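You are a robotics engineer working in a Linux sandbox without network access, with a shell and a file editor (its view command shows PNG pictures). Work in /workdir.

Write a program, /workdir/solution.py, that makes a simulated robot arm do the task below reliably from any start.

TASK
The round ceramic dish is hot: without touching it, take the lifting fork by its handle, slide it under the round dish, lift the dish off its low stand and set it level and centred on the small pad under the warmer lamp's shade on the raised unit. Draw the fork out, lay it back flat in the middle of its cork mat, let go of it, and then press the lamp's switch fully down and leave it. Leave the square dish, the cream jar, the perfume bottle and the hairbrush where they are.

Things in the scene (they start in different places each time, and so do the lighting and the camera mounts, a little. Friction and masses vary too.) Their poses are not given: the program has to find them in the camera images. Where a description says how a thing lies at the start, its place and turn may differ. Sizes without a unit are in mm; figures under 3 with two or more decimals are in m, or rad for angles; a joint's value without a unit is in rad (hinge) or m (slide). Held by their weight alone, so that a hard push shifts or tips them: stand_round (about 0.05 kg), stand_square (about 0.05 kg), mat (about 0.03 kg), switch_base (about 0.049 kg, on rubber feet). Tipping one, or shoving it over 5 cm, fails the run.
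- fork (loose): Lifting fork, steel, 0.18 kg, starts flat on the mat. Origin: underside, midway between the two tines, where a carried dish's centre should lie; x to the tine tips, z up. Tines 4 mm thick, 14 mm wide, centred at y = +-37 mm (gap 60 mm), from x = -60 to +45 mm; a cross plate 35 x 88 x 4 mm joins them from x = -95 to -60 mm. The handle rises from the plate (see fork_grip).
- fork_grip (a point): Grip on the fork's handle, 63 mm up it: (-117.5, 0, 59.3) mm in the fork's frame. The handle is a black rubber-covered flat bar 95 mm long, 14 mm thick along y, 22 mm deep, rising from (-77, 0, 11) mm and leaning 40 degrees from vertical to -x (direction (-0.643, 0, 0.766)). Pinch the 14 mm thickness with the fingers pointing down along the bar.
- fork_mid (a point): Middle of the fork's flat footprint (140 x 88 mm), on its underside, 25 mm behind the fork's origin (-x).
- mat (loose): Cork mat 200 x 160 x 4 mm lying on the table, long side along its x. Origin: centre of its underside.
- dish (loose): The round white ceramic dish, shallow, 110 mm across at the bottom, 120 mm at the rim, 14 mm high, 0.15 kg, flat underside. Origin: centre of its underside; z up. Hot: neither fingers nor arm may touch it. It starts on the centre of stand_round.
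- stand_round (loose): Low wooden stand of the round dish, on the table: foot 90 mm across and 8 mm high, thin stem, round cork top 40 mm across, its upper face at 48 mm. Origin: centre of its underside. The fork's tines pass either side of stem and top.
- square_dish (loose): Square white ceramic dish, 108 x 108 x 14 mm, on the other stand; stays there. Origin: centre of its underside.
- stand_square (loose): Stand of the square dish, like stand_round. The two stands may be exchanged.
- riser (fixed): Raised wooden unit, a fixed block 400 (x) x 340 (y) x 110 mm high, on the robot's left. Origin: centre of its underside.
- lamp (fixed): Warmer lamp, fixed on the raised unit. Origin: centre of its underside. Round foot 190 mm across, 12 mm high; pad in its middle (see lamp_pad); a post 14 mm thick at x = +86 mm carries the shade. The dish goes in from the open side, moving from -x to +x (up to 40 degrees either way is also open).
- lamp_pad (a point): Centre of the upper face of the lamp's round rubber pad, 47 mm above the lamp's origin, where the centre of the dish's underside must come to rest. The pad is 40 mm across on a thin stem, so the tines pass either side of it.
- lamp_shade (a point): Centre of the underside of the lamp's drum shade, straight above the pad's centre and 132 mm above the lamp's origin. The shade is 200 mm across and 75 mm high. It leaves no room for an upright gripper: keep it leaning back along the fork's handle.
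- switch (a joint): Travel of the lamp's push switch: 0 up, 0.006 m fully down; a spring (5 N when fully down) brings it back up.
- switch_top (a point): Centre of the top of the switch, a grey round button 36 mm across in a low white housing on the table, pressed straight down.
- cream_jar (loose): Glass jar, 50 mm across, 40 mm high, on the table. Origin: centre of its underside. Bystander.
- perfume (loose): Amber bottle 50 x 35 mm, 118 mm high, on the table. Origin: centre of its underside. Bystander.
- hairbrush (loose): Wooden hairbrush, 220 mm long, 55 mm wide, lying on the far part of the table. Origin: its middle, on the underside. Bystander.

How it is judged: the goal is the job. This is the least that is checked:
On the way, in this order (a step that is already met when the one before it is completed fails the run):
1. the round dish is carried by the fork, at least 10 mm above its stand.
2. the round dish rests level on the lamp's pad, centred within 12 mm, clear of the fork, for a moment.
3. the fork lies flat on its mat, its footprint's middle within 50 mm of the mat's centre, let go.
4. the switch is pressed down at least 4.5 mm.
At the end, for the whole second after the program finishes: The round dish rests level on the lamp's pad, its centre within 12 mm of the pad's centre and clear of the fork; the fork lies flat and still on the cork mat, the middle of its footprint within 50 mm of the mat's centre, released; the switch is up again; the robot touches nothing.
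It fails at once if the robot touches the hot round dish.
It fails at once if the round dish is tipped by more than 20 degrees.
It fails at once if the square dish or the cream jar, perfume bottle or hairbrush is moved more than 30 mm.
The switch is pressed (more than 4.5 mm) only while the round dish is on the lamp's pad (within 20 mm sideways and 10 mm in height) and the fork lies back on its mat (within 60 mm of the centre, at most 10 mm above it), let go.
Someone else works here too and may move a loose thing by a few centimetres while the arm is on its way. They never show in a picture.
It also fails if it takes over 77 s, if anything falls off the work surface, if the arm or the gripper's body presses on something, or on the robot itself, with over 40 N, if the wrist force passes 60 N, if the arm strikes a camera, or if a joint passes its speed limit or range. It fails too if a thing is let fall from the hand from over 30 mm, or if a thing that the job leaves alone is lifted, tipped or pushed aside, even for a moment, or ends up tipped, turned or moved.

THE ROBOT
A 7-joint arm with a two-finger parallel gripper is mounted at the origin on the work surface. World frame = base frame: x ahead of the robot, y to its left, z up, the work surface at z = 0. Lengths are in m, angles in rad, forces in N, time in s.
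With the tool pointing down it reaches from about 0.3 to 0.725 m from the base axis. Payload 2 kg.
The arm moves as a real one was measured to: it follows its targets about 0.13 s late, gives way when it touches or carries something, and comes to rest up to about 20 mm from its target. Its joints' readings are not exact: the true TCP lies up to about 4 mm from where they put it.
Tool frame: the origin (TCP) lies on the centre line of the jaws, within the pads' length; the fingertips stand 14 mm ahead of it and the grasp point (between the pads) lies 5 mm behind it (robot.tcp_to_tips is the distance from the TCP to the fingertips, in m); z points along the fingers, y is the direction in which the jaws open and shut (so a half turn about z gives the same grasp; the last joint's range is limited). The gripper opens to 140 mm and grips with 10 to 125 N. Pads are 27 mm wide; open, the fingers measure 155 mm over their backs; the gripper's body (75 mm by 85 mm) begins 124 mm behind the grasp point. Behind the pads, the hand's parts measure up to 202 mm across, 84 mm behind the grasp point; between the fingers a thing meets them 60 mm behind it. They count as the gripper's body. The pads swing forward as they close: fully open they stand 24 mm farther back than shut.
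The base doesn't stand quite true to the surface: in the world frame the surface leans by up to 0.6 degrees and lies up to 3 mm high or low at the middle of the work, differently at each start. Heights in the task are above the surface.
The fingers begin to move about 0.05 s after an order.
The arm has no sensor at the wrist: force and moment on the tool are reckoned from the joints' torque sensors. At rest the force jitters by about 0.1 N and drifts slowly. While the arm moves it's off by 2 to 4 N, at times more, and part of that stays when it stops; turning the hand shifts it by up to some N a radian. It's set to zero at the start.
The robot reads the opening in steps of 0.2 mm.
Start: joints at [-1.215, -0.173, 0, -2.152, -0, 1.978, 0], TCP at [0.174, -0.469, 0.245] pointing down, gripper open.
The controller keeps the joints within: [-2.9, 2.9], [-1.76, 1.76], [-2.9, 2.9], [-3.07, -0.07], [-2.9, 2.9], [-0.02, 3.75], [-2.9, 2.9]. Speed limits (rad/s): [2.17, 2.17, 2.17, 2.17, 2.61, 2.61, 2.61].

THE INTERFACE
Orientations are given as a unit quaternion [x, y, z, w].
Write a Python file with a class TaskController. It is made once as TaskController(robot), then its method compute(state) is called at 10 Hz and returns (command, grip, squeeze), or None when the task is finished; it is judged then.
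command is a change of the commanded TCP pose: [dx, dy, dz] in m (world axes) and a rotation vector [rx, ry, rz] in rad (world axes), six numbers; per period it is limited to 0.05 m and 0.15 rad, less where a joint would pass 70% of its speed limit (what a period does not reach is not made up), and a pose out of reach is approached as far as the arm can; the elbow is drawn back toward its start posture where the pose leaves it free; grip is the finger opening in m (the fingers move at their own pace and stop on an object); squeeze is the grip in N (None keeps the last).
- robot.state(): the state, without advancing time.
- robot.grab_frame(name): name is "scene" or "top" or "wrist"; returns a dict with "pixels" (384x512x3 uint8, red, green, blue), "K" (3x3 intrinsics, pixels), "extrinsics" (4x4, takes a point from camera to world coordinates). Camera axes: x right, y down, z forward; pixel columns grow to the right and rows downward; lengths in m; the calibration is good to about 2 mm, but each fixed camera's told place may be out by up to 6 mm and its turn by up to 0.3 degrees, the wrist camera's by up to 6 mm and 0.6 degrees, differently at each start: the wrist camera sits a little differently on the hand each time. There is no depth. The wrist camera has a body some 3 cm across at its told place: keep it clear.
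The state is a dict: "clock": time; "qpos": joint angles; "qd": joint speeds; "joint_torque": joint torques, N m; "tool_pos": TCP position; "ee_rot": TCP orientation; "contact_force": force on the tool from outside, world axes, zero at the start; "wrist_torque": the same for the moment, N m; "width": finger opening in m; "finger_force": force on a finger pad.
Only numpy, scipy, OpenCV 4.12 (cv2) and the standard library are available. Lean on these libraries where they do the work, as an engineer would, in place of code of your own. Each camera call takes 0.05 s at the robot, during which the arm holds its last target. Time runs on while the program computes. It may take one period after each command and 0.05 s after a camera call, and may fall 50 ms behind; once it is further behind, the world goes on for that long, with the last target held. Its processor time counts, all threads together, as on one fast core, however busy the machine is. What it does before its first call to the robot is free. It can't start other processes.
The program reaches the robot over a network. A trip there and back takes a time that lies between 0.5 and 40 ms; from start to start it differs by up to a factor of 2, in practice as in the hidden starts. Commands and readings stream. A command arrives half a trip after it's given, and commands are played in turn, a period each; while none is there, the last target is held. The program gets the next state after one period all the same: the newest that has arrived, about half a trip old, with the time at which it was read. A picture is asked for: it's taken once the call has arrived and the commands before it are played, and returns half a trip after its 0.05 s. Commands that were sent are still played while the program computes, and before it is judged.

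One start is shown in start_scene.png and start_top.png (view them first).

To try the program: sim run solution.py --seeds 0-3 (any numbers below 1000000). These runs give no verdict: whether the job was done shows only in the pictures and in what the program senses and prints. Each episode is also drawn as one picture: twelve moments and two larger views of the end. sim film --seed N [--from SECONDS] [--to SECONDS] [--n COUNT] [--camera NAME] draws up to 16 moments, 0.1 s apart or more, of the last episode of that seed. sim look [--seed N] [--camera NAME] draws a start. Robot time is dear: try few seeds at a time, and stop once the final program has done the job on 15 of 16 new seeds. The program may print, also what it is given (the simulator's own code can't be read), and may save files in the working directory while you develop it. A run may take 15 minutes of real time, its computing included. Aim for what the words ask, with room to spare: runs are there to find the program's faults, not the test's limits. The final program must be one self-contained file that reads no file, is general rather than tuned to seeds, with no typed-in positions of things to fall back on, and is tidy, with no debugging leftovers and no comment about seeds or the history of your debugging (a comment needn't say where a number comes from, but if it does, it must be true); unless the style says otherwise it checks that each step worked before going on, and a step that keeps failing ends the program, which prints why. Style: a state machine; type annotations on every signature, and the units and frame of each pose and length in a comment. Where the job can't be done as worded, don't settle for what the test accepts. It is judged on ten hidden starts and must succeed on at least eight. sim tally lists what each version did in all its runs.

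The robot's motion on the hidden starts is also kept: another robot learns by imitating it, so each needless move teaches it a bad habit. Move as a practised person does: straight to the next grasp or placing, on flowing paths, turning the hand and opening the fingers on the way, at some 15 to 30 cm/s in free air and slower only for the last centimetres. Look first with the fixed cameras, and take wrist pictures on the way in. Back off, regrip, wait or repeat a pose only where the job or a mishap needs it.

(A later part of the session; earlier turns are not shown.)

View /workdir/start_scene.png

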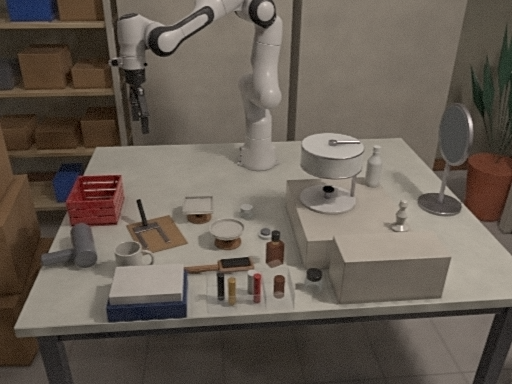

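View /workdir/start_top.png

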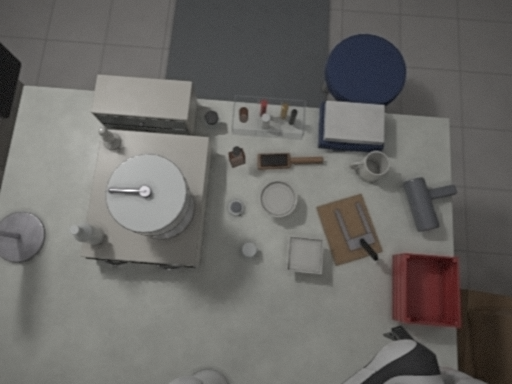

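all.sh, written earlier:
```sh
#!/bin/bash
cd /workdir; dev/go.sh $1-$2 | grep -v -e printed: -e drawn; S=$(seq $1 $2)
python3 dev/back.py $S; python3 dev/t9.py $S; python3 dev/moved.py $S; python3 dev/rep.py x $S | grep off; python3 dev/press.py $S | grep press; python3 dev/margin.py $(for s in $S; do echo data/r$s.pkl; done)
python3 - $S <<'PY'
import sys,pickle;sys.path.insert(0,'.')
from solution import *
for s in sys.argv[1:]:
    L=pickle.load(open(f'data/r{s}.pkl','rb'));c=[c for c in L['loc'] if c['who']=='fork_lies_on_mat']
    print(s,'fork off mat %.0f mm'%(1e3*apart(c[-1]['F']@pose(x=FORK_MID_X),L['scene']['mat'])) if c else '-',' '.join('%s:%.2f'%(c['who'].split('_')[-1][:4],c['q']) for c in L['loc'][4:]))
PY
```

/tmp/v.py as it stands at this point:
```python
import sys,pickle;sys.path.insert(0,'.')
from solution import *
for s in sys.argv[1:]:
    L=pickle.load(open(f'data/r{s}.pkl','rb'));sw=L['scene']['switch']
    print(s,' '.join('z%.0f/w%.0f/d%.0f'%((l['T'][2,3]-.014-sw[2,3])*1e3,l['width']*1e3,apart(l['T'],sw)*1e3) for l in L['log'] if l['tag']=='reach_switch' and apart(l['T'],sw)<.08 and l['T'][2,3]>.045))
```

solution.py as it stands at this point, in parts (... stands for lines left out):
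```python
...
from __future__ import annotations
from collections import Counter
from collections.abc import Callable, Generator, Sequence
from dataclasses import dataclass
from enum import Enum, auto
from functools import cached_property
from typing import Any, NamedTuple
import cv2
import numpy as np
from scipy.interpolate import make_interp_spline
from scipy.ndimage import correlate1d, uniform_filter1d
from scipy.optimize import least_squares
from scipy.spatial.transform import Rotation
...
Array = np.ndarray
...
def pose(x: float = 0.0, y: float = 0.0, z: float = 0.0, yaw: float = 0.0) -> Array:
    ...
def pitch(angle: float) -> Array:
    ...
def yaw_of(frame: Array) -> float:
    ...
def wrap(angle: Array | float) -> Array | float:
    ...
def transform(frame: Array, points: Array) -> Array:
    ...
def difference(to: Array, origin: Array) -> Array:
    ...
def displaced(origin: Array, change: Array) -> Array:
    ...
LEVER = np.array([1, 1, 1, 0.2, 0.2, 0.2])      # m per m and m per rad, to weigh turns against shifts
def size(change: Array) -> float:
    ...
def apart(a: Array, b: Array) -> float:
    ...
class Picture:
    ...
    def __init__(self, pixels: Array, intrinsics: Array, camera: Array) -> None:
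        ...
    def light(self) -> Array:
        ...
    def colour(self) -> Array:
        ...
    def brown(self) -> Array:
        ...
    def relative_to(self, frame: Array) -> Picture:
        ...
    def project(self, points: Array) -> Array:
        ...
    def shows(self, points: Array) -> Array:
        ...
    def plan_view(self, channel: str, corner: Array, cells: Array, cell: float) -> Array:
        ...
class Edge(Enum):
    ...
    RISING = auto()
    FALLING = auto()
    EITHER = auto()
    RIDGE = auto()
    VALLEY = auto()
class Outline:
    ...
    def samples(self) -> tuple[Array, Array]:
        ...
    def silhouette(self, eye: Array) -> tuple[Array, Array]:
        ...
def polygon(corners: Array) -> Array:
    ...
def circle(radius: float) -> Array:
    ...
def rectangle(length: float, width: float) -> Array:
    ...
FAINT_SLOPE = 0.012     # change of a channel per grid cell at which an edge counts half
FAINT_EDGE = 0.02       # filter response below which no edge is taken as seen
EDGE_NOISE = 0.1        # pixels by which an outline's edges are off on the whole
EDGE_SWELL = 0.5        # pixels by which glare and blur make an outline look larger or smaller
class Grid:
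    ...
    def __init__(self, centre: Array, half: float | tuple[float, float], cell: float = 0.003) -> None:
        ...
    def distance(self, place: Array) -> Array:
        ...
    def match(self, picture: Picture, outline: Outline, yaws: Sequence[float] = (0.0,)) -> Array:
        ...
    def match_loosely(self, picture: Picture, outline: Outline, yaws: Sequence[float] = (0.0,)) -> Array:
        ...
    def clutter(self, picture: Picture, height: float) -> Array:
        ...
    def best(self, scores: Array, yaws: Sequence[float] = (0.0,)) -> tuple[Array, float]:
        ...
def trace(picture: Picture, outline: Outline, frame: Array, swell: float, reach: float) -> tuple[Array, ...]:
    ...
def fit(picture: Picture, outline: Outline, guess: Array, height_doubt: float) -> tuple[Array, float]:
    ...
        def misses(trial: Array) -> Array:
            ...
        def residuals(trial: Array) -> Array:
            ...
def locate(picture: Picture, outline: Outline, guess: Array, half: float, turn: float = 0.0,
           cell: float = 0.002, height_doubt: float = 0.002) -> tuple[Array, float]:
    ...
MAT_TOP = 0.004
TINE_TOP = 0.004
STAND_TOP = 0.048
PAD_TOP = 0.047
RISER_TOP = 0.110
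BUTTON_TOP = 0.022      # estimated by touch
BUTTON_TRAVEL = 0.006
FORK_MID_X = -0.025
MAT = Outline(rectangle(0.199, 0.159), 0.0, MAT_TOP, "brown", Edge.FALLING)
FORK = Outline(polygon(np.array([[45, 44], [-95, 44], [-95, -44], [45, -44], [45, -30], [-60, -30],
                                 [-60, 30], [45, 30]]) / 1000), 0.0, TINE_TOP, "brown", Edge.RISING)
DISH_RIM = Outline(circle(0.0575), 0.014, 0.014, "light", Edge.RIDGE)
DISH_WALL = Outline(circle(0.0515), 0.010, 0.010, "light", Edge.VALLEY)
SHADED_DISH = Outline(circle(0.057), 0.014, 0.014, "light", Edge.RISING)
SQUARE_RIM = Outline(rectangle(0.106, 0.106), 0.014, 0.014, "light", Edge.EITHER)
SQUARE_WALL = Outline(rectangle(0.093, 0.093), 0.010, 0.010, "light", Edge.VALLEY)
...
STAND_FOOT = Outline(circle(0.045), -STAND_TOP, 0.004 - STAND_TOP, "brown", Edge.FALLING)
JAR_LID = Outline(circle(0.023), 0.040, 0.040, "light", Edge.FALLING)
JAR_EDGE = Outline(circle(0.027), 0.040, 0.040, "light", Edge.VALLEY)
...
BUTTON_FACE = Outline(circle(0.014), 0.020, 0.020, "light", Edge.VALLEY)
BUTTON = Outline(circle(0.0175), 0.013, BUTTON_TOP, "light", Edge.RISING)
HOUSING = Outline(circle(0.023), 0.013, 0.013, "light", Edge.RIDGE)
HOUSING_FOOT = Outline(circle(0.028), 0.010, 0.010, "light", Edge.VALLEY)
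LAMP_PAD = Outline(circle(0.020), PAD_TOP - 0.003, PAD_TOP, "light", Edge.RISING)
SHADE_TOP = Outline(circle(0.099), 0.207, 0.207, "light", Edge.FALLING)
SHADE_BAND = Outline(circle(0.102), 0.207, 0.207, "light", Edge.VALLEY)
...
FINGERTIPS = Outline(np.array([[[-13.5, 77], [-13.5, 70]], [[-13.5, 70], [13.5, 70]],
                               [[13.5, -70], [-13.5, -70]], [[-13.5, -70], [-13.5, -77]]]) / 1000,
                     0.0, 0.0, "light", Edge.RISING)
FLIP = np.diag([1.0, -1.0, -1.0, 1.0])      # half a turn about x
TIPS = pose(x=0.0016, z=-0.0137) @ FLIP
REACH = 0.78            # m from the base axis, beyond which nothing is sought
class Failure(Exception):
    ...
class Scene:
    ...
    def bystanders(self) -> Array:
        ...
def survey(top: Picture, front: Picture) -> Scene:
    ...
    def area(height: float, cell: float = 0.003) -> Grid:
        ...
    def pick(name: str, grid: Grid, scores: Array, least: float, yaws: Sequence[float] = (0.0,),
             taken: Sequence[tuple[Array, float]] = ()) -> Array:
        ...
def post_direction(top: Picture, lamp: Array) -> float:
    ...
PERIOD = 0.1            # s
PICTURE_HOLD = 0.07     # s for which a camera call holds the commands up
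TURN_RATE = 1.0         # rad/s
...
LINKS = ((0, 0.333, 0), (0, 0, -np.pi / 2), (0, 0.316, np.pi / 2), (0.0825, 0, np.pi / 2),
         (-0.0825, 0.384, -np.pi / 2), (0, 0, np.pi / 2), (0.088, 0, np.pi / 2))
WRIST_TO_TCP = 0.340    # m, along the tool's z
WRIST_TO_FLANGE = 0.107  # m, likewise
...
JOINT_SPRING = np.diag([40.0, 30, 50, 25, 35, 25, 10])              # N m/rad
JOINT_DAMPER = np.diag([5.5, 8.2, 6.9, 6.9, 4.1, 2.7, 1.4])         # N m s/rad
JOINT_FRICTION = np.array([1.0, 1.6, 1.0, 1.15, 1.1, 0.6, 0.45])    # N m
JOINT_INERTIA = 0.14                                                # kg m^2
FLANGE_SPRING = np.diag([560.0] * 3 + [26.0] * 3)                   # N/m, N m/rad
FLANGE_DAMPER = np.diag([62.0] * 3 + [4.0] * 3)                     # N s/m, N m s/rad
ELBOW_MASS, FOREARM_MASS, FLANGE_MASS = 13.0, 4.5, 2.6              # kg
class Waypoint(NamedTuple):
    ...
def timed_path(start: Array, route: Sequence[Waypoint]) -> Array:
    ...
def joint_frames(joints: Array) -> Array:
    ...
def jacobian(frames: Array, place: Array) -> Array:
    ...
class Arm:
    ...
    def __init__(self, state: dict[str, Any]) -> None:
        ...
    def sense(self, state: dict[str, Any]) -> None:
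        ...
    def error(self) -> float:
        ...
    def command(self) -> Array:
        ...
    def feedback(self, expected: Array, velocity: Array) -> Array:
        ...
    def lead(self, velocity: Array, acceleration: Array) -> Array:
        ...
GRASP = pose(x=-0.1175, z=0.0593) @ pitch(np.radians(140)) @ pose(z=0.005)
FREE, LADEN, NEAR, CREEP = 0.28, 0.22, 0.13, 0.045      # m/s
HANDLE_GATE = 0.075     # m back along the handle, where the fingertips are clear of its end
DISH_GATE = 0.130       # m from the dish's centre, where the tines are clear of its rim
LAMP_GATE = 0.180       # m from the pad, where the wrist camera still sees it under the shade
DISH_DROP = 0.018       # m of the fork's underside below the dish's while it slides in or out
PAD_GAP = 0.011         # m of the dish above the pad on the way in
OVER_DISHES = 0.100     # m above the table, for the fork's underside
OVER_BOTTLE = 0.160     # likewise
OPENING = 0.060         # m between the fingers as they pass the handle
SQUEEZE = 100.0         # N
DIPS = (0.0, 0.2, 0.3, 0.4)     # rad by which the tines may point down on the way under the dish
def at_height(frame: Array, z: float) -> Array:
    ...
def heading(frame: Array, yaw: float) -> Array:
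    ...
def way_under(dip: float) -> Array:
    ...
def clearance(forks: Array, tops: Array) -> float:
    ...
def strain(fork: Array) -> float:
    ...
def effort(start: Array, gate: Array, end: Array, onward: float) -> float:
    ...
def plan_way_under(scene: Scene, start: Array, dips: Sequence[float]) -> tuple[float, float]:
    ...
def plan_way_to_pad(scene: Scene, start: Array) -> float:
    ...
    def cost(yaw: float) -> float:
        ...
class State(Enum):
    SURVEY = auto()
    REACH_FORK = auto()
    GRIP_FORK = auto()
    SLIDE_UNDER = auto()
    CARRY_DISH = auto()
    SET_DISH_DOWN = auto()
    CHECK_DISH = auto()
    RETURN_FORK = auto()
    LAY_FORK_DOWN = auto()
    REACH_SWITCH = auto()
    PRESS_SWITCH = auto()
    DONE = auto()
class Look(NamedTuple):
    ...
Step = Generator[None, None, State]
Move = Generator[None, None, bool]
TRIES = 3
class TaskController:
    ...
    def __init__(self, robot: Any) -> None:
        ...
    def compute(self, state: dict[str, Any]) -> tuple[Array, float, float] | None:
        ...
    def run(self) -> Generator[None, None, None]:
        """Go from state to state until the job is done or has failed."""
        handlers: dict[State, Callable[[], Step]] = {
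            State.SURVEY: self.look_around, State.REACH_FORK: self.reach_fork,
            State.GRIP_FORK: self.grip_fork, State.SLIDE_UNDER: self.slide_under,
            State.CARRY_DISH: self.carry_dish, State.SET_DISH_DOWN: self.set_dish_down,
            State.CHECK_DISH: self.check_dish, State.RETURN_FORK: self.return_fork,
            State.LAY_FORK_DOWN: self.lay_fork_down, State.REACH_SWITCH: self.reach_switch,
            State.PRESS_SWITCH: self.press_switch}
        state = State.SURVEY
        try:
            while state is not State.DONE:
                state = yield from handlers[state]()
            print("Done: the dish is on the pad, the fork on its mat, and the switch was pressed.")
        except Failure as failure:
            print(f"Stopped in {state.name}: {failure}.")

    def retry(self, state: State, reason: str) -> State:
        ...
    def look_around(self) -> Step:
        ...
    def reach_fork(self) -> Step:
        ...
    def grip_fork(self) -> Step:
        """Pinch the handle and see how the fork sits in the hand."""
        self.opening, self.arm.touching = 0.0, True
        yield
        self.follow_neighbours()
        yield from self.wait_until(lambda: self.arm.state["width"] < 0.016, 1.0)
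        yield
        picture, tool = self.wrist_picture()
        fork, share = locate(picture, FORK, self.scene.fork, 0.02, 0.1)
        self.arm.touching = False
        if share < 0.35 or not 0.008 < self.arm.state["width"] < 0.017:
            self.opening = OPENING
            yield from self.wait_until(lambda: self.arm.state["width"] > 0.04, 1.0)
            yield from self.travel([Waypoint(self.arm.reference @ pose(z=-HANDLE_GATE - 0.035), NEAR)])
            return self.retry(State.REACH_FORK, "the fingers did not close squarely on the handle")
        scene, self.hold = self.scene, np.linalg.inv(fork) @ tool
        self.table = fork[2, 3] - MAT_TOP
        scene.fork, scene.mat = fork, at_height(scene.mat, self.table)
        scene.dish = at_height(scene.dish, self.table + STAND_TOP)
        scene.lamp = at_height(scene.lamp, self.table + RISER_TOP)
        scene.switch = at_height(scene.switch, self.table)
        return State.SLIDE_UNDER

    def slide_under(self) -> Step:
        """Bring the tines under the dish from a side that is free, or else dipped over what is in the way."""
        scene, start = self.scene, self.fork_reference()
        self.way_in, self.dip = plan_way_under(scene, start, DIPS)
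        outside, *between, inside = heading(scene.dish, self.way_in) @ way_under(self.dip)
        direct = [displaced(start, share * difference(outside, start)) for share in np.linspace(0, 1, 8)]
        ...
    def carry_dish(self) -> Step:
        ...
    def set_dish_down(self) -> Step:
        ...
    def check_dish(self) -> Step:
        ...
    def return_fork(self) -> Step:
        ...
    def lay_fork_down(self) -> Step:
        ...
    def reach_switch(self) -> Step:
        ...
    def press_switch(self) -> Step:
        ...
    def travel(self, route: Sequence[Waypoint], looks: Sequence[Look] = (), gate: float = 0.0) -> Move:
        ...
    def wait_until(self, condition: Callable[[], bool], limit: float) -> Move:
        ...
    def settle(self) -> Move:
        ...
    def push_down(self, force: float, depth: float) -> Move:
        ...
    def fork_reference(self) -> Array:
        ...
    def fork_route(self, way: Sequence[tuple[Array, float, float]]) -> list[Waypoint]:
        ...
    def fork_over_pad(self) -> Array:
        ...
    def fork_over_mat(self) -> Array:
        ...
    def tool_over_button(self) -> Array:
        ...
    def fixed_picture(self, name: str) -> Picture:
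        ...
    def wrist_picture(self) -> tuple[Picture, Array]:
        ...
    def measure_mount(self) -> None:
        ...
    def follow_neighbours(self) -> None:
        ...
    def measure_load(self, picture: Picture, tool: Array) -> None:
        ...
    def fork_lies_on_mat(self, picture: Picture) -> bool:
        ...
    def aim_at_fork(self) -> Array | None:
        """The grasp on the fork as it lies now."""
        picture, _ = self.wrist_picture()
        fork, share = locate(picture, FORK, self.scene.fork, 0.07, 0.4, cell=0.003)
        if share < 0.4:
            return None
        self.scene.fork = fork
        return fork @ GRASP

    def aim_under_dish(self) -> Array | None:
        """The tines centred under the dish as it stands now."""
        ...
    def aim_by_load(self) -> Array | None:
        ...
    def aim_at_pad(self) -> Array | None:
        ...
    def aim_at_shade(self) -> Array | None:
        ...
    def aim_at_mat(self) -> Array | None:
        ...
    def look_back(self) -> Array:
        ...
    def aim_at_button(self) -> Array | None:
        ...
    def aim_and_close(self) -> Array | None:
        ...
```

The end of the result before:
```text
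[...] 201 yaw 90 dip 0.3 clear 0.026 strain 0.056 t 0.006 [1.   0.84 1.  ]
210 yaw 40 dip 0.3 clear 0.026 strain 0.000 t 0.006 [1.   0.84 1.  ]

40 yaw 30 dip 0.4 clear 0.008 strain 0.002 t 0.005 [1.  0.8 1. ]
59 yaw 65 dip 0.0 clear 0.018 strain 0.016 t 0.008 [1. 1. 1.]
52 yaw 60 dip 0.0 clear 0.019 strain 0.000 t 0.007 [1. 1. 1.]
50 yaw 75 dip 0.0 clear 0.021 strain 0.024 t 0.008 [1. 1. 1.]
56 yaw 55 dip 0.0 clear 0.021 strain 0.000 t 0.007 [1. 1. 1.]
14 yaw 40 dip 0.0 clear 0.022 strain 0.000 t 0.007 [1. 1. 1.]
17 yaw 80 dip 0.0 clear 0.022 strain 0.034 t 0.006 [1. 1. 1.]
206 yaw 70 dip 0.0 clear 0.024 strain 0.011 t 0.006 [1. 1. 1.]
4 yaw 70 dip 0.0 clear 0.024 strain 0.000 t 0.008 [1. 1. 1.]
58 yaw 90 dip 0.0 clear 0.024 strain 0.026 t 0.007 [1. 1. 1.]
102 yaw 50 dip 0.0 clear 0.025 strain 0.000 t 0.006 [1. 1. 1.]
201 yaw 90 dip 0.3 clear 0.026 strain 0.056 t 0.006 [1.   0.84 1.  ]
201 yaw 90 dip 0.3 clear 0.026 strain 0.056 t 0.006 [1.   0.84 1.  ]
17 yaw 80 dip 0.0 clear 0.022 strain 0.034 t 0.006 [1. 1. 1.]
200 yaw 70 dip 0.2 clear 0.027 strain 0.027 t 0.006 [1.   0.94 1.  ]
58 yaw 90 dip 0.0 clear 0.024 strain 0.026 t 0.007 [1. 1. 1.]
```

```bash
cd /workdir && cat > /tmp/e.py <<'EOF'
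s=open('solution.py').read()
a=s.index('        scene.fork, scene.mat = fork, at_height(');b=s.index('        return State.SLIDE_UNDER',a)
s=s[:a]+'''        scene.fork = fork
        for name, height in (("mat", 0.0), ("jar", 0.0), ("switch", 0.0), ("dish", STAND_TOP),
                             ("square", STAND_TOP), ("lamp", RISER_TOP)):
            setattr(scene, name, at_height(getattr(scene, name), self.table + height))
'''+s[b:]
open('solution.py','w').write(s)
EOF
python3 /tmp/e.py; dev/all.sh 40 40; dev/all.sh 210 210; sim tally | tail -3
cat > dev/gap.py <<'EOF'
import sys,pickle;sys.path.insert(0,'.')
from solution import *
for s in sys.argv[1:]:
    L=pickle.load(open(f'data/r{s}.pkl','rb'));S=Scene(**L['scene']);print(s)
    ls=[l for l in L['log'] if l['tag']=='slide_under']
    for l in ls:
        f=l['T']@np.linalg.inv(L['hold']);tip=transform(f,np.array([.045,0,0]));d=apart(f,S.dish)
        if d<.2: print('  d %3.0f dip %.2f tipz %3.0f rimgap %3.0f bystander %3.0f'%(d*1e3,-np.arcsin(f[2,0]),(tip[2]-S.dish[2,3]+.048)*1e3,(S.dish[2,3]-transform(f,np.array([min(.045,d-.046),0,.004]))[2])*1e3,clearance(f[None],S.bystanders())*1e3),(l['contact_force']-ls[0]['contact_force']).round(1))
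EOF
python3 dev/gap.py 40 210; sim film --seed 40 --from 5 --to 10 --n 12 --camera wrist
```

```text
seed 40: ran (24.52 s, 0.82 s of it while the program computed)
  peaks (forces smoothed over 0.04 s; joint_speed as a share of its limit): {'wrist_N': 14.39, 'joint_speed': 0.58}
    Done: the dish is on the pad, the fork on its mat, and the switch was pressed.
1 run
40 dish-pad [-2.7 -4.2 -0.0] q 0.49 viewpoint shift [ -1.4  21.1 -18.8]
40  dish along/cross [(array([ 7.0, -3.9]), 0.85), (array([ 7.4, -4.0]), 0.94)]
40 {'mat': 7, 'dish': 6, 'square': 0, 'jar': 0, 'switch': 10} fork 13
  off-path max mm @end time: reach_for 4.3@3.9 grip_fork 1.6@4.3 slide_und 7.1@8.4 carry_dis 6.2@12.1 set_dish_ 2.4@13.3 return_fo 3.5@17.1 lay_fork_ 4.3@17.8 reach_swi 6.7@21.2 press_swi 4.1@23.0 end 0.1@23.1
40 press 27.6/0 26.9/0 25.2/0 22.4/0 19.7/2 18.2/3 17.4/3 16.2/5 14.6/14 14.7/13 14.9/6 16.2/3 21.2/-0 28.0/-1 37.0/0
lamp mat dish square switch jar
40 1.40 0.50 | 0.93 0.50 | 1.32 0.57 | 1.74 0.92 | 2.40 1.47 | 1.79 1.13
40 fork off mat 4 mm fork:0.83 fork:0.89 fork:0.83 fork:0.85 dish:0.59 dish:0.82 dish:0.85 dish:0.78 load:0.89 load:0.77 pad:0.57 shad:0.90 dish:0.89 mat:0.55 mat:0.67 mat:0.88
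seed 210: ran (23.29 s, 0.84 s of it while the program computed)
  peaks (forces smoothed over 0.04 s; joint_speed as a share of its limit): {'wrist_N': 17.61, 'joint_speed': 0.46}
    Done: the dish is on the pad, the fork on its mat, and the switch was pressed.
1 run
210 dish-pad [-3.0 -1.6  0.0] q 0.58 viewpoint shift [51.4 24.4 -1.4]
210  dish along/cross [(array([ 4.9,  2.0]), 0.74), (array([ 4.9,  1.6]), 0.75)]
210 {'mat': 9, 'dish': 13, 'square': 0, 'jar': 0, 'switch': 14} fork 15
  off-path max mm @end time: reach_for 2.6@3.8 grip_fork 2.0@4.2 slide_und 7.3@7.4 carry_dis 6.7@10.8 set_dish_ 2.4@12.0 return_fo 6.6@15.7 lay_fork_ 4.5@16.5 reach_swi 8.4@19.9 press_swi 3.9@21.8 end 0.5@21.9
210 press 29.6/0 28.4/0 26.1/1 22.9/-0 19.8/0 17.7/2 16.6/3 15.6/4 14.1/5 13.3/17 13.3/16 13.5/8 14.2/4 18.2/1 24.9/-1
lamp mat dish square switch jar
210 1.26 0.49 | 0.92 0.49 | 1.55 0.74 | 1.61 0.70 | 2.23 1.29 | 1.67 1.17
210 fork off mat 4 mm fork:0.86 fork:0.94 fork:0.90 fork:0.93 dish:0.94 dish:0.91 dish:0.88 dish:0.88 load:0.90 load:0.96 pad:0.72 shad:0.86 dish:0.74 mat:0.54 mat:0.70 mat:0.95
version 13, dev/logged.py: 12 runs, on seeds 200-211; peak wrist force 18 N, highest fall 0 mm, largest shift of a thing to be left alone 0 mm
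version 14, dev/logged.py: 2 runs, on seeds 40,210; peak wrist force 18 N, highest fall 0 mm, largest shift of a thing to be left alone 0 mm
The program as it stands hasn't run.
40
  d 192 dip 0.26 tipz  86 rimgap -42 bystander  24 [-0.7 -0.1 -1.4]
  d 172 dip 0.29 tipz  86 rimgap -42 bystander  26 [-0.8 -0.1 -1.2]
  d 148 dip 0.34 tipz  82 rimgap -38 bystander  26 [-0.4  0.5 -0.9]
  d 137 dip 0.37 tipz  73 rimgap -29 bystander  20 [-0.   1.2 -1.1]
  d 125 dip 0.38 tipz  62 rimgap -18 bystander  21 [-1.3  1.6 -1.3]
  d 111 dip 0.39 tipz  49 rimgap  -5 bystander  19 [-0.   0.8 -1.2]
  d 104 dip 0.39 tipz  42 rimgap   2 bystander  15 [ 0.5  0.9 -1.2]
  d  96 dip 0.39 tipz  36 rimgap   8 bystander  13 [-0.1  1.1 -2. ]
  d  87 dip 0.39 tipz  33 rimgap  10 bystander  13 [-0.  -0.1 -0.8]
  d  80 dip 0.40 tipz  29 rimgap  11 bystander  13 [-0.3  0.  -0.5]
  d  73 dip 0.40 tipz  26 rimgap  11 bystander  13 [-0.2 -0.1 -0.8]
  d  61 dip 0.39 tipz  22 rimgap  11 bystander  13 [ 0.6 -0.3 -0.7]
  d  54 dip 0.38 tipz  20 rimgap  11 bystander  12 [ 0.8 -0.6 -0. ]
  d  44 dip 0.34 tipz  20 rimgap   9 bystander  14 [0.5 1.4 0.2]
  d  37 dip 0.28 tipz  20 rimgap   9 bystander  17 [ 0.7  1.1 -0.8]
  d  31 dip 0.23 tipz  21 rimgap  10 bystander  17 [ 0.   1.1 -1.6]
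  d  25 dip 0.17 tipz  21 rimgap  12 bystander  16 [-1.2  0.4 -1.6]
  d  19 dip 0.13 tipz  22 rimgap  13 bystander  13 [ 1.   0.9 -0.7]
  d  15 dip 0.08 tipz  19 rimgap  19 bystander   6 [-0.3  1.2 -1.3]
  d   9 dip 0.05 tipz  22 rimgap  18 bystander   5 [-0.8  1.5 -1.7]
  d   5 dip 0.02 tipz  26 rimgap  16 bystander   6 [-1.   1.5 -1.6]
  d   5 dip 0.01 tipz  27 rimgap  16 bystander   6 [-1.4  1.  -1.5]
  d   5 dip 0.01 tipz  28 rimgap  16 bystander   6 [-1.3  1.1 -1.4]
  d   4 dip 0.01 tipz  28 rimgap  15 bystander   6 [-1.1  0.9 -1.5]
210
  d 185 dip 0.17 tipz  91 rimgap -47 bystander  29 [ 0.   1.1 -2.3]
  d 156 dip 0.23 tipz  82 rimgap -38 bystander  20 [-0.7  0.1 -2.5]
  d 142 dip 0.26 tipz  74 rimgap -30 bystander  17 [-0.7  0.8 -1.3]
  d 128 dip 0.28 tipz  64 rimgap -19 bystander  29 [-0.1  1.5 -2.2]
  d 115 dip 0.31 tipz  46 rimgap  -2 bystander  32 [ 0.4  1.7 -3. ]
  d 108 dip 0.31 tipz  39 rimgap   5 bystander  27 [ 0.1  1.2 -2.6]
  d 100 dip 0.30 tipz  33 rimgap  11 bystander  25 [ 0.2  0.9 -3.1]
  d  92 dip 0.31 tipz  28 rimgap  16 bystander  22 [-0.7  1.4 -2.5]
  d  83 dip 0.30 tipz  25 rimgap  16 bystander  22 [-0.7  0.4 -3.2]
  d  66 dip 0.30 tipz  24 rimgap  13 bystander  25 [-0.3 -0.2 -2.7]
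  d  55 dip 0.28 tipz  24 rimgap  10 bystander  27 [ 0.2  0.  -2.1]
  d  42 dip 0.24 tipz  25 rimgap   8 bystander  32 [-0.   0.5 -1.4]
  d  32 dip 0.19 tipz  25 rimgap   8 bystander  30 [-0.5  1.2 -1.2]
  d  24 dip 0.14 tipz  24 rimgap  10 bystander  28 [-1.   1.5 -2.6]
  d  19 dip 0.10 tipz  24 rimgap  13 bystander  27 [-0.4  0.9 -1.9]
  d  14 dip 0.06 tipz  21 rimgap  19 bystander  24 [-0.2  0.1 -2.6]
  d   8 dip 0.03 tipz  25 rimgap  17 bystander  23 [-0.5  0.5 -2.8]
  d   3 dip 0.01 tipz  29 rimgap  14 bystander  25 [-0.3  0.4 -2. ]
picture: /workdir/pics/part_1_40.png
```

View /workdir/pics/part_1_40.png

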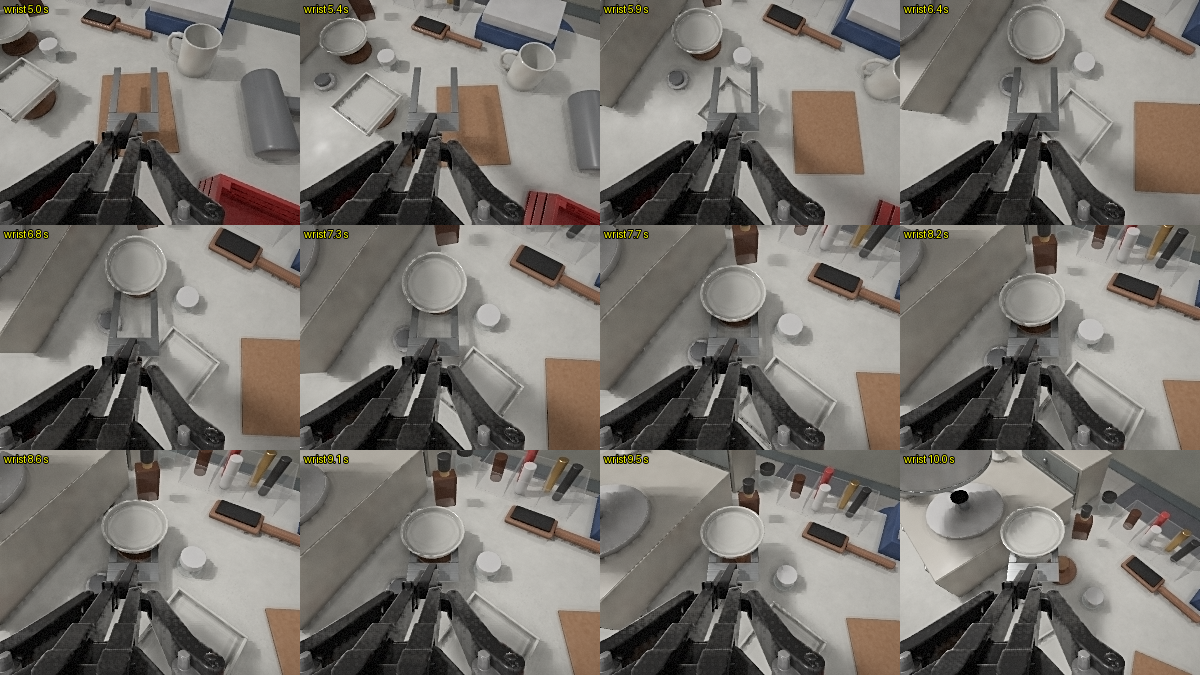

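```bash
cd /workdir && python3 - <<'EOF'
import ast,re
src=open('solution.py').read();t=ast.parse(src)
for n in ast.walk(t):
    if isinstance(n,ast.FunctionDef):
        if n.returns is None or any(a.annotation is None and a.arg!='self' for a in n.args.args): print('annot',n.name)
        if not ast.get_docstring(n): print('nodoc',n.name)
names=[x.id for n in t.body if isinstance(n,ast.Assign) for tg in n.targets for x in ast.walk(tg) if isinstance(x,ast.Name)]+[n.name for n in ast.walk(t) if isinstance(n,(ast.FunctionDef,ast.ClassDef))]+[a.asname or a.name for n in t.body if isinstance(n,(ast.Import,ast.ImportFrom)) for a in n.names]
print([n for n in names if len(re.findall(r'\b'+n+r'\b',src))<2])
EOF
grep -n -i -E 'seed|debug|todo' solution.py; sed -n '/^# Planning/,/# ---- Moves/p' solution.py
```

```text
nodoc __init__
nodoc __init__
nodoc __init__
nodoc cost
nodoc __init__
nodoc misses
nodoc residuals
['TaskController', 'compute', 'annotations']
# Planning
# ------------------------------------------------------------------------------------------------

# The tool on the handle (m, fork frame): fingers down along the bar, wrist camera above them,
# and the TCP 5 mm past the grip point.
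GRASP = pose(x=-0.1175, z=0.0593) @ pitch(np.radians(140)) @ pose(z=0.005)

FREE, LADEN, NEAR, CREEP = 0.28, 0.22, 0.13, 0.045      # m/s
HANDLE_GATE = 0.075     # m back along the handle, where the fingertips are clear of its end
DISH_GATE = 0.130       # m from the dish's centre, where the tines are clear of its rim
LAMP_GATE = 0.180       # m from the pad, where the wrist camera still sees it under the shade
DISH_DROP = 0.018       # m of the fork's underside below the dish's while it slides in or out
PAD_GAP = 0.011         # m of the dish above the pad on the way in
OVER_DISHES = 0.100     # m above the table, for the fork's underside
OVER_BOTTLE = 0.160     # likewise
OPENING = 0.060         # m between the fingers as they pass the handle
SQUEEZE = 100.0         # N
DIPS = (0.0, 0.2, 0.3, 0.4)     # rad by which the tines may point down on the way under the dish


def at_height(frame: Array, z: float) -> Array:
    """A pose moved straight up or down to height `z` (m, world)."""
    return pose(z=z - frame[2, 3]) @ frame


def heading(frame: Array, yaw: float) -> Array:
    """A level pose at the same place (m, world) with another yaw (rad)."""
    return pose(*frame[:3, 3], yaw)


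def way_under(dip: float) -> Array:
    """The fork's poses (m, dish frame) from the gate to under the dish, sliding in along x.

    With its tines dipped (rad) the fork's back passes over low things.  It levels out over the
    last 55 mm, about a point just inside the dish's rim.
    """
    return np.array([pose(x=-0.04, z=-DISH_DROP) @ pitch(dip * min(1.0, left / 0.055)) @ pose(x=0.04 - left)
                     for left in (DISH_GATE, 0.055, 0.035, 0.015, 0.0)])


def clearance(forks: Array, tops: Array) -> float:
    """Least gap (m) between the held fork at any of these poses and the tops of things (m, world)."""
    x, y, z = np.moveaxis((tops - forks[:, None, :3, 3]) @ forks[:, :3, :3], 2, 0)
    behind = -0.095 - np.maximum(z, 0) - x      # handle and fingers lean out behind the plate
    gaps = np.maximum([np.maximum(x - 0.045, behind), np.abs(y) - 0.044, -z], 0)
    return float(np.linalg.norm(gaps, axis=0).min())


def strain(fork: Array) -> float:
    """How far (m) a fork pose (m, world) puts the wrist outside its easy range from the base."""
    radius = apart(fork @ GRASP @ pose(z=-WRIST_TO_TCP), pose())
    return max(0.36 - radius, radius - 0.69, 0.0)


def effort(start: Array, gate: Array, end: Array, onward: float) -> float:
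    """Cost (m) of taking the fork through three poses (m, world), then on to a yaw (rad)."""
    turning = (yaw_of(end) - yaw_of(start)) ** 2 + (yaw_of(end) - onward) ** 2
    return apart(start, gate) + 0.05 * turning + 80 * max(strain(gate), strain(end)) ** 2


def plan_way_under(scene: Scene, start: Array, dips: Sequence[float]) -> tuple[float, float]:
    """Yaw and dip (rad) for a fork at `start` (m, world): clear of bystanders, and level if it can be."""
    tops, plans = scene.bystanders(), []
    for dip in dips:
        way = way_under(dip)
        for yaw in np.radians(np.arange(15, 106, 5)):       # these keep the hand off the raised unit's side
            forks = heading(scene.dish, yaw) @ way
            gap = clearance(forks, tops)
            if gap > 0.004 and max(strain(forks[0]), strain(forks[-1])) < 0.11:
                risk = 500 * max(0.04 - gap, 0.0) ** 2 + 100 * max(0.012 - gap, 0.0) + 0.8 * dip
                plans.append((risk + effort(start, forks[0], forks[-1], yaw_of(scene.lamp)), yaw, dip))
    if not plans:
        raise Failure("no way under the dish is both free and within reach")
    return min(plans)[1:]


def plan_way_to_pad(scene: Scene, start: Array) -> float:
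    """Yaw (rad) at which a fork at `start` (m, world) best enters the lamp's open side."""
    def cost(yaw: float) -> float:
        end = heading(scene.lamp, yaw)
        return effort(start, end @ pose(x=-LAMP_GATE), end, yaw_of(scene.fork))

    return min(yaw_of(scene.lamp) + np.radians(np.arange(-25, 26, 5)), key=cost)


# ------------------------------------------------------------------------------------------------
# The state machine
# ------------------------------------------------------------------------------------------------


class State(Enum):
    SURVEY = auto()
    REACH_FORK = auto()
    GRIP_FORK = auto()
    SLIDE_UNDER = auto()
    CARRY_DISH = auto()
    SET_DISH_DOWN = auto()
    CHECK_DISH = auto()
    RETURN_FORK = auto()
    LAY_FORK_DOWN = auto()
    REACH_SWITCH = auto()
    PRESS_SWITCH = auto()
    DONE = auto()


class Look(NamedTuple):
    """A wrist picture taken during a move."""
    where: float                        # m along the path; if negative, m before its end
    aim: Callable[[], Array | None]     # gives the move's last tool pose anew, or None if unseen


# Each state is a generator that yields once per period and returns the next state.
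Step = Generator[None, None, State]
Move = Generator[None, None, bool]
TRIES = 3


class TaskController:
    """Runs the job as a state machine; each state checks its result and names the next state."""

    def __init__(self, robot: Any) -> None:
        self.robot = robot
        self.arm = Arm(robot.state())
        self.opening = 0.140                        # m
        self.scene: Scene
        self.told_mount = np.eye(4)                 # wrist camera as told (m, tool frame)
        self.mount = np.eye(4)                      # and as measured (m, tool frame)
        self.hold = GRASP                           # the tool in the fork's frame (m)
        self.load: Array | None = None              # the carried dish in the fork's frame (m)
        self.table = 0.0                            # height of the surface at the mat (m, world)
        self.way_in = 0.0                           # the fork's yaw at the dish or the lamp (rad)
        self.dip = 0.0                              # of its tines on the way under the dish (rad)
        self.pad_seen = False                       # whether the wrist camera saw both pad and load
        self.fork_checked = False                   # whether it has been seen back on the mat
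        self.tries: Counter[State] = Counter()
        self.machine = self.run()

    def compute(self, state: dict[str, Any]) -> tuple[Array, float, float] | None:
        """One period: change of pose (m, rad, world axes), opening (m), grip (N); None at the end."""
        self.arm.sense(state)
        try:
            next(self.machine)
        except StopIteration:
            return None
        return self.arm.command(), self.opening, SQUEEZE

    def run(self) -> Generator[None, None, None]:
        """Go from state to state until the job is done or has failed."""
        handlers: dict[State, Callable[[], Step]] = {
            State.SURVEY: self.look_around, State.REACH_FORK: self.reach_fork,
            State.GRIP_FORK: self.grip_fork, State.SLIDE_UNDER: self.slide_under,
            State.CARRY_DISH: self.carry_dish, State.SET_DISH_DOWN: self.set_dish_down,
            State.CHECK_DISH: self.check_dish, State.RETURN_FORK: self.return_fork,
            State.LAY_FORK_DOWN: self.lay_fork_down, State.REACH_SWITCH: self.reach_switch,
            State.PRESS_SWITCH: self.press_switch}
        state = State.SURVEY
        try:
            while state is not State.DONE:
                state = yield from handlers[state]()
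            print("Done: the dish is on the pad, the fork on its mat, and the switch was pressed.")
        except Failure as failure:
            print(f"Stopped in {state.name}: {failure}.")

    def retry(self, state: State, reason: str) -> State:
        """Go back to a state, unless it has failed too often."""
        self.tries[state] += 1
        if self.tries[state] >= TRIES:
            raise Failure(f"{reason} ({TRIES} tries)")
        print(f"Trying {state.name} again: {reason}.")
        return state

    # ---- States ----

    def look_around(self) -> Step:
        """Find everything, see that the dish can be got at, and measure the wrist camera's mount."""
        try:
            self.scene = survey(self.fixed_picture("top"), self.fixed_picture("scene"))
            plan_way_under(self.scene, self.scene.fork, DIPS)
            self.measure_mount()
        except Failure as failure:
            yield
            return self.retry(State.SURVEY, str(failure))
        return State.REACH_FORK

    def reach_fork(self) -> Step:
        """Swing in behind the handle and slide the open fingers down along it."""
        self.opening = OPENING
        goal = self.scene.fork @ GRASP
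        route = [Waypoint(goal @ pose(z=-HANDLE_GATE - 0.035), FREE, 0.05),
                 Waypoint(goal @ pose(z=-0.015), NEAR), Waypoint(goal, CREEP)]
        looks = [Look(where, self.aim_at_fork) for where in (-0.19, -0.095, -0.035)]
        if not (yield from self.travel(route, looks, 0.055)):
            yield from self.travel([Waypoint(self.arm.reference @ pose(z=-HANDLE_GATE), NEAR)])
            return self.retry(State.REACH_FORK, "the fork moved or was not seen")
        yield from self.settle()
        return State.GRIP_FORK

    def grip_fork(self) -> Step:
        """Pinch the handle and see how the fork sits in the hand."""
        self.opening, self.arm.touching = 0.0, True
        yield
        self.follow_neighbours()
        yield from self.wait_until(lambda: self.arm.state["width"] < 0.016, 1.0)
        yield
        picture, tool = self.wrist_picture()
        fork, share = locate(picture, FORK, self.scene.fork, 0.02, 0.1)
        self.arm.touching = False
        if share < 0.35 or not 0.008 < self.arm.state["width"] < 0.017:
            self.opening = OPENING
            yield from self.wait_until(lambda: self.arm.state["width"] > 0.04, 1.0)
            yield from self.travel([Waypoint(self.arm.reference @ pose(z=-HANDLE_GATE - 0.035), NEAR)])
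            return self.retry(State.REACH_FORK, "the fingers did not close squarely on the handle")
        scene, self.hold = self.scene, np.linalg.inv(fork) @ tool
        self.table = fork[2, 3] - MAT_TOP
        scene.fork = fork
        for name, height in (("mat", 0.0), ("jar", 0.0), ("switch", 0.0), ("dish", STAND_TOP),
                             ("square", STAND_TOP), ("lamp", RISER_TOP)):
            setattr(scene, name, at_height(getattr(scene, name), self.table + height))
        return State.SLIDE_UNDER

    def slide_under(self) -> Step:
        """Bring the tines under the dish from a side that is free, or else dipped over what is in the way."""
        scene, start = self.scene, self.fork_reference()
        self.way_in, self.dip = plan_way_under(scene, start, DIPS)
        outside, *between, inside = heading(scene.dish, self.way_in) @ way_under(self.dip)
        direct = [displaced(start, share * difference(outside, start)) for share in np.linspace(0, 1, 8)]
        tops = np.vstack([scene.bystanders(), transform(scene.dish, DISH_RIM.samples[0])])
        if clearance(np.array(direct), tops) > 0.02:
            way = [(at_height(start, outside[2, 3] + 0.005), NEAR, 0.03), (outside, LADEN, 0.04)]
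        else:
            way = [(at_height(start, OVER_DISHES), LADEN, 0.04),
                   (at_height(outside, OVER_DISHES), FREE, 0.04), (outside, LADEN, 0.025)]
        way += [(fork, NEAR * (1 - self.dip), 0.0) for fork in between] + [(inside, CREEP, 0.0)]
        looks = [Look(where, self.aim_under_dish) for where in (-0.22, -0.135, -0.075, -0.02)]
        if not (yield from self.travel(self.fork_route(way), looks, 0.07)):
            back = max(0.0, DISH_GATE - apart(self.fork_reference(), scene.dish))
            yield from self.travel(self.fork_route([(self.fork_reference() @ pose(x=-back), NEAR, 0.0)]))
            return self.retry(State.SLIDE_UNDER, "the dish moved or was not seen")
        yield from self.settle()
        return State.CARRY_DISH

    def carry_dish(self) -> Step:
        """Lift the dish, swing it to the lamp's open side and bring it in over the pad."""
        scene, start = self.scene, self.fork_reference()
        self.way_in = plan_way_to_pad(scene, start)
        inside = self.fork_over_pad()
        way, looks = [], []
        if start[2, 3] < OVER_DISHES:
            way = [(start @ pose(z=DISH_DROP + 0.004), CREEP, 0.0),
                   (at_height(start, inside[2, 3]), LADEN, 0.05)]
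            looks = [Look(0.06, self.aim_by_load)]
        way += [(inside @ pose(x=-LAMP_GATE), LADEN, 0.06), (inside @ pose(x=-0.02), NEAR, 0.0),
                (inside, CREEP, 0.0)]
        looks += [Look(-0.20, self.aim_at_pad), Look(-0.06, self.aim_at_shade)]
        if not (yield from self.travel(self.fork_route(way), looks, 0.07)):
            yield from self.travel(self.fork_route([(self.fork_over_pad() @ pose(x=-LAMP_GATE), NEAR, 0.0)]))
            return self.retry(State.CARRY_DISH, "the dish on the fork or the lamp's pad was not seen")
        yield from self.settle()
        return State.SET_DISH_DOWN

    def set_dish_down(self) -> Step:
        """Lower the tines past the pad, which takes the dish off them."""
        below = self.fork_reference() @ pose(z=TINE_TOP - PAD_GAP - DISH_DROP)
        yield from self.travel(self.fork_route([(below, 0.035, 0.0)]))
        if self.arm.error() > 0.008:
            yield from self.settle()
        if self.arm.error() > 0.008:
            raise Failure("the fork is held up under the dish")
        return State.CHECK_DISH

    def check_dish(self) -> Step:
        """Compare the dish with the pad in the front camera, and lift it again if it is off."""
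        picture, pad = self.fixed_picture("scene"), self.scene.pad_from_front
        dish, share = locate(picture, SHADED_DISH, pad, 0.025, height_doubt=0.0001)
        if share < 0.3:
            yield
            return self.retry(State.CHECK_DISH, "the dish is not seen on the pad")
        # Only across its line of sight does that camera measure well; the wrist camera saw the rest.
        across = np.cross([0, 0, 1], pad[:3, 3] - picture.camera[:3, 3])
        across /= np.linalg.norm(across)
        miss = across @ (dish - pad)[:3, 3]         # m
        if abs(miss) < 0.007:
            return State.RETURN_FORK
        again = self.retry(State.SET_DISH_DOWN, f"the dish is {1000 * abs(miss):.0f} mm off centre")
        self.scene.lamp = pose(*-miss * across) @ self.scene.lamp
        over = self.fork_over_pad()
        yield from self.travel(self.fork_route([(at_height(self.fork_reference(), over[2, 3]), CREEP, 0.0),
                                                (over, CREEP, 0.0)]))
        yield from self.settle()
        return again

    def return_fork(self) -> Step:
        """Draw the fork out and bring it back over the middle of its mat."""
        start, goal = self.fork_reference(), self.fork_over_mat()
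        way = []
        if apart(start, self.scene.lamp) < DISH_GATE:
            clear = at_height(start @ pose(x=-LAMP_GATE), OVER_BOTTLE)
            way = [(start @ pose(x=-0.02), 0.08, 0.0), (start @ pose(x=-0.12), 0.16, 0.02),
                   (clear, LADEN, 0.06)]
        way += [(at_height(goal, OVER_DISHES + 0.02), FREE, 0.06), (goal @ pose(z=0.015), LADEN, 0.0),
                (goal, CREEP, 0.0)]
        looks = [Look(where, self.aim_at_mat) for where in (-0.17, -0.08)]
        if not (yield from self.travel(self.fork_route(way), looks, 0.04)):
            above = at_height(self.fork_reference(), OVER_DISHES)
            yield from self.travel(self.fork_route([(above, NEAR, 0.0)]))
            return self.retry(State.RETURN_FORK, "the mat moved or was not seen")
        return State.LAY_FORK_DOWN

    def lay_fork_down(self) -> Step:
        """Lower the fork until the mat takes its weight, then let go."""
        if not (yield from self.push_down(2.0, 0.025)):
            raise Failure("the fork did not meet the mat")
        self.scene.fork = self.arm.tool @ np.linalg.inv(self.hold)
        self.opening, self.arm.touching = OPENING, True
        if not (yield from self.wait_until(lambda: self.arm.state["width"] > 0.025, 1.0)):
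            raise Failure("the fingers did not open")
        self.arm.touching = False
        return State.REACH_SWITCH

    def reach_switch(self) -> Step:
        """Slide off the handle, check the fork, and come down over the button, fingers closing."""
        start, goal = self.arm.reference, self.tool_over_button()
        route, looks = [], []
        if not self.tries[State.REACH_SWITCH]:
            route = [Waypoint(start @ pose(z=-HANDLE_GATE - 0.04), LADEN, 0.04)]
            looks = [Look(0.05, self.look_back)]
        route += [Waypoint(at_height(goal, OVER_BOTTLE), FREE, 0.07),
                  Waypoint(pose(z=0.02) @ goal, 0.17), Waypoint(goal, CREEP)]
        looks += [Look(-0.21, self.aim_at_button), Look(-0.125, self.aim_and_close)]
        if not (yield from self.travel(route, looks, 0.06)):
            self.opening = OPENING
            yield from self.travel([Waypoint(at_height(self.arm.reference, OVER_BOTTLE), NEAR)])
            return self.retry(State.REACH_SWITCH, "the switch moved or was not seen")
        if not (self.fork_checked or self.fork_lies_on_mat(self.fixed_picture("top"))):
            raise Failure("the fork was not seen lying in the middle of its mat")
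        return State.PRESS_SWITCH

    def press_switch(self) -> Step:
        """Press until the force is well past the spring's 5 N, so the button is at its stop."""
        pressed = yield from self.push_down(8.0, 0.035)
        bottom = self.arm.tool[2, 3] - self.robot.tcp_to_tips - self.scene.switch[2, 3]    # m above the table
        yield from self.travel([Waypoint(pose(z=0.07) @ self.arm.reference, NEAR)])
        if not pressed or abs(bottom - (BUTTON_TOP - BUTTON_TRAVEL)) > 0.009:
            return self.retry(State.REACH_SWITCH, "the button did not go down to its stop")
        return State.DONE

    # ---- Moves ----
```

```bash
cd /workdir && cat > /tmp/e.py <<'EOF'
s=open('solution.py').read()
def rep(a,b):
    global s
    assert s.count(a)==1,(s.count(a),a)
    s=s.replace(a,b)
rep('''        if not self.tries[State.REACH_SWITCH]:
            route =''','''        if self.tries[State.REACH_SWITCH]:          # rise and open for a clear view of the button
            self.opening = OPENING
            yield from self.travel([Waypoint(at_height(start, OVER_BOTTLE), NEAR)])
        else:
            route =''')
rep('''            self.opening = OPENING
            yield from self.travel([Waypoint(at_height(self.arm.reference, OVER_BOTTLE), NEAR)])
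''','')
rep('''OVER_BOTTLE = 0.160     # likewise''','''OVER_BOTTLE = 0.160     # m above the table, for the fork's underside or the empty tool''')
open('solution.py','w').write(s)
EOF
python3 /tmp/e.py; md5sum solution.py; dev/all.sh 300 303
```

```text
4c275283a81a9dc1f27ea936c8ae60dc  solution.py
seed 300: ran (23.7 s, 0.77 s of it while the program computed)
  peaks (forces smoothed over 0.04 s; joint_speed as a share of its limit): {'wrist_N': 12.74, 'joint_speed': 0.41}
    Done: the dish is on the pad, the fork on its mat, and the switch was pressed.
seed 301: ran (22.92 s, 0.78 s of it while the program computed)
  peaks (forces smoothed over 0.04 s; joint_speed as a share of its limit): {'wrist_N': 15.46, 'joint_speed': 0.41}
    Done: the dish is on the pad, the fork on its mat, and the switch was pressed.
seed 302: ran (23.56 s, 0.78 s of it while the program computed)
  peaks (forces smoothed over 0.04 s; joint_speed as a share of its limit): {'wrist_N': 15.81, 'joint_speed': 0.42}
    Done: the dish is on the pad, the fork on its mat, and the switch was pressed.
seed 303: ran (23.69 s, 0.78 s of it while the program computed)
  peaks (forces smoothed over 0.04 s; joint_speed as a share of its limit): {'wrist_N': 17.85, 'joint_speed': 0.38}
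    Done: the dish is on the pad, the fork on its mat, and the switch was pressed.
4 run
300 dish-pad [ 1.5  0.7  0.0] q 0.54 viewpoint shift [ 2.4 22.9 -7.5]
301 dish-pad [-0.4 -2.2 -0.0] q 0.48 viewpoint shift [ -5.9  32.8 -10.3]
302 dish-pad [ 0.4 -0.8  0.0] q 0.46 viewpoint shift [ -0.5  30.2 -12.3]
303 dish-pad [ 1.6 -3.8 -0.0] q 0.51 viewpoint shift [-15.2  36.3  -7.6]
300  dish along/cross [(array([-2.0,  3.2]), 0.94), (array([-1.8,  3.5]), 0.94)]
301  dish along/cross [(array([ 3.7,  1.4]), 0.96), (array([ 3.3,  1.3]), 0.9)]
302  dish along/cross [(array([ 2.9,  0.2]), 0.85), (array([ 2.4, -0.4]), 0.85)]
303  dish along/cross [(array([ 3.1, -1.5]), 0.85), (array([ 2.2, -0.2]), 0.91)]
300 {'mat': 5, 'dish': 2, 'square': 0, 'jar': 0, 'switch': 1} fork 5
301 {'mat': 14, 'dish': 11, 'square': 0, 'jar': 0, 'switch': 10} fork 15
302 {'mat': 11, 'dish': 7, 'square': 0, 'jar': 0, 'switch': 10} fork 6
303 {'mat': 1, 'dish': 10, 'square': 0, 'jar': 0, 'switch': 7} fork 5
  off-path max mm @end time: reach_for 3.8@3.9 grip_fork 2.0@4.2 slide_und 5.0@7.3 carry_dis 5.3@11.3 set_dish_ 3.1@12.5 return_fo 4.9@16.3 lay_fork_ 3.6@17.0 reach_swi 5.9@20.4 press_swi 5.3@22.2 end 0.7@22.3
  off-path max mm @end time: reach_for 4.8@3.9 grip_fork 2.2@4.3 slide_und 5.5@6.9 carry_dis 4.5@10.8 set_dish_ 2.4@12.0 return_fo 5.1@15.7 lay_fork_ 2.0@16.3 reach_swi 7.2@19.6 press_swi 4.4@21.4 end 0.8@21.5
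  off-path max mm @end time: reach_for 4.4@3.7 grip_fork 2.4@4.1 slide_und 6.0@6.4 carry_dis 3.9@10.6 set_dish_ 2.4@11.8 return_fo 5.1@15.8 lay_fork_ 4.7@16.6 reach_swi 7.2@20.2 press_swi 4.6@22.0 end 0.4@22.1
  off-path max mm @end time: reach_for 5.3@3.8 grip_fork 1.3@4.1 slide_und 3.3@7.0 carry_dis 5.8@10.6 set_dish_ 2.6@11.8 return_fo 4.3@15.7 lay_fork_ 4.2@16.5 reach_swi 7.3@20.2 press_swi 4.1@22.1 end 0.4@22.2
300 press 28.1/0 27.3/-0 25.4/0 22.5/0 20.0/3 19.0/4 18.3/4 17.0/5 15.5/15 15.6/10 15.7/5 16.6/4 21.1/0 27.8/-1 36.5/-1
301 press 28.4/0 27.3/0 25.4/1 22.7/1 20.3/2 18.8/3 17.7/4 16.3/4 16.0/14 15.9/14 16.1/9 16.7/3 20.2/1 26.7/-1 35.2/-1
302 press 28.2/0 27.2/0 25.3/0 22.6/1 20.0/2 18.3/4 17.3/5 16.0/5 15.0/16 15.0/15 15.2/8 16.1/4 20.6/2 27.3/-1 36.3/-1
303 press 28.2/0 27.5/0 25.9/0 23.0/-0 19.9/2 18.2/3 17.3/4 16.2/5 14.6/6 14.2/18 14.3/15 14.5/9 15.0/5 18.5/2 24.7/-0
lamp mat dish square switch jar
300 1.30 0.49 | 0.94 0.47 | 1.51 0.70 | 1.87 0.86 | 2.59 1.36 | 1.74 0.99
301 1.30 0.49 | 0.93 0.52 | 1.59 0.52 | 1.50 0.82 | 2.69 1.39 | 1.54 1.00
302 1.39 0.48 | 0.94 0.49 | 1.42 0.60 | 1.49 0.65 | 2.58 1.32 | 1.91 1.02
303 1.22 0.51 | 0.94 0.53 | 1.61 0.58 | 1.39 0.75 | 2.97 1.42 | 1.82 1.14
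300 fork off mat 5 mm fork:0.95 fork:0.92 fork:0.94 fork:0.90 dish:0.96 dish:1.00 dish:0.96 dish:0.89 load:0.89 load:0.94 pad:0.92 shad:0.95 dish:0.94 mat:0.69 mat:0.71 mat:0.93
301 fork off mat 1 mm fork:0.90 fork:0.90 fork:0.88 fork:0.89 dish:0.86 dish:0.95 dish:1.00 dish:0.99 load:1.00 load:0.99 pad:0.96 shad:0.97 dish:0.95 mat:0.57 mat:0.68 mat:0.86
302 fork off mat 5 mm fork:0.96 fork:0.93 fork:0.96 fork:0.92 dish:0.96 dish:0.98 dish:0.89 dish:0.85 load:0.90 load:0.92 pad:0.96 shad:0.92 dish:0.85 mat:0.65 mat:0.71 mat:0.90
303 fork off mat 6 mm fork:0.95 fork:0.95 fork:0.95 fork:0.90 dish:0.94 dish:0.99 dish:1.00 dish:1.00 load:0.99 load:0.97 pad:0.74 shad:0.97 dish:0.85 mat:0.50 mat:0.65 mat:0.91
```

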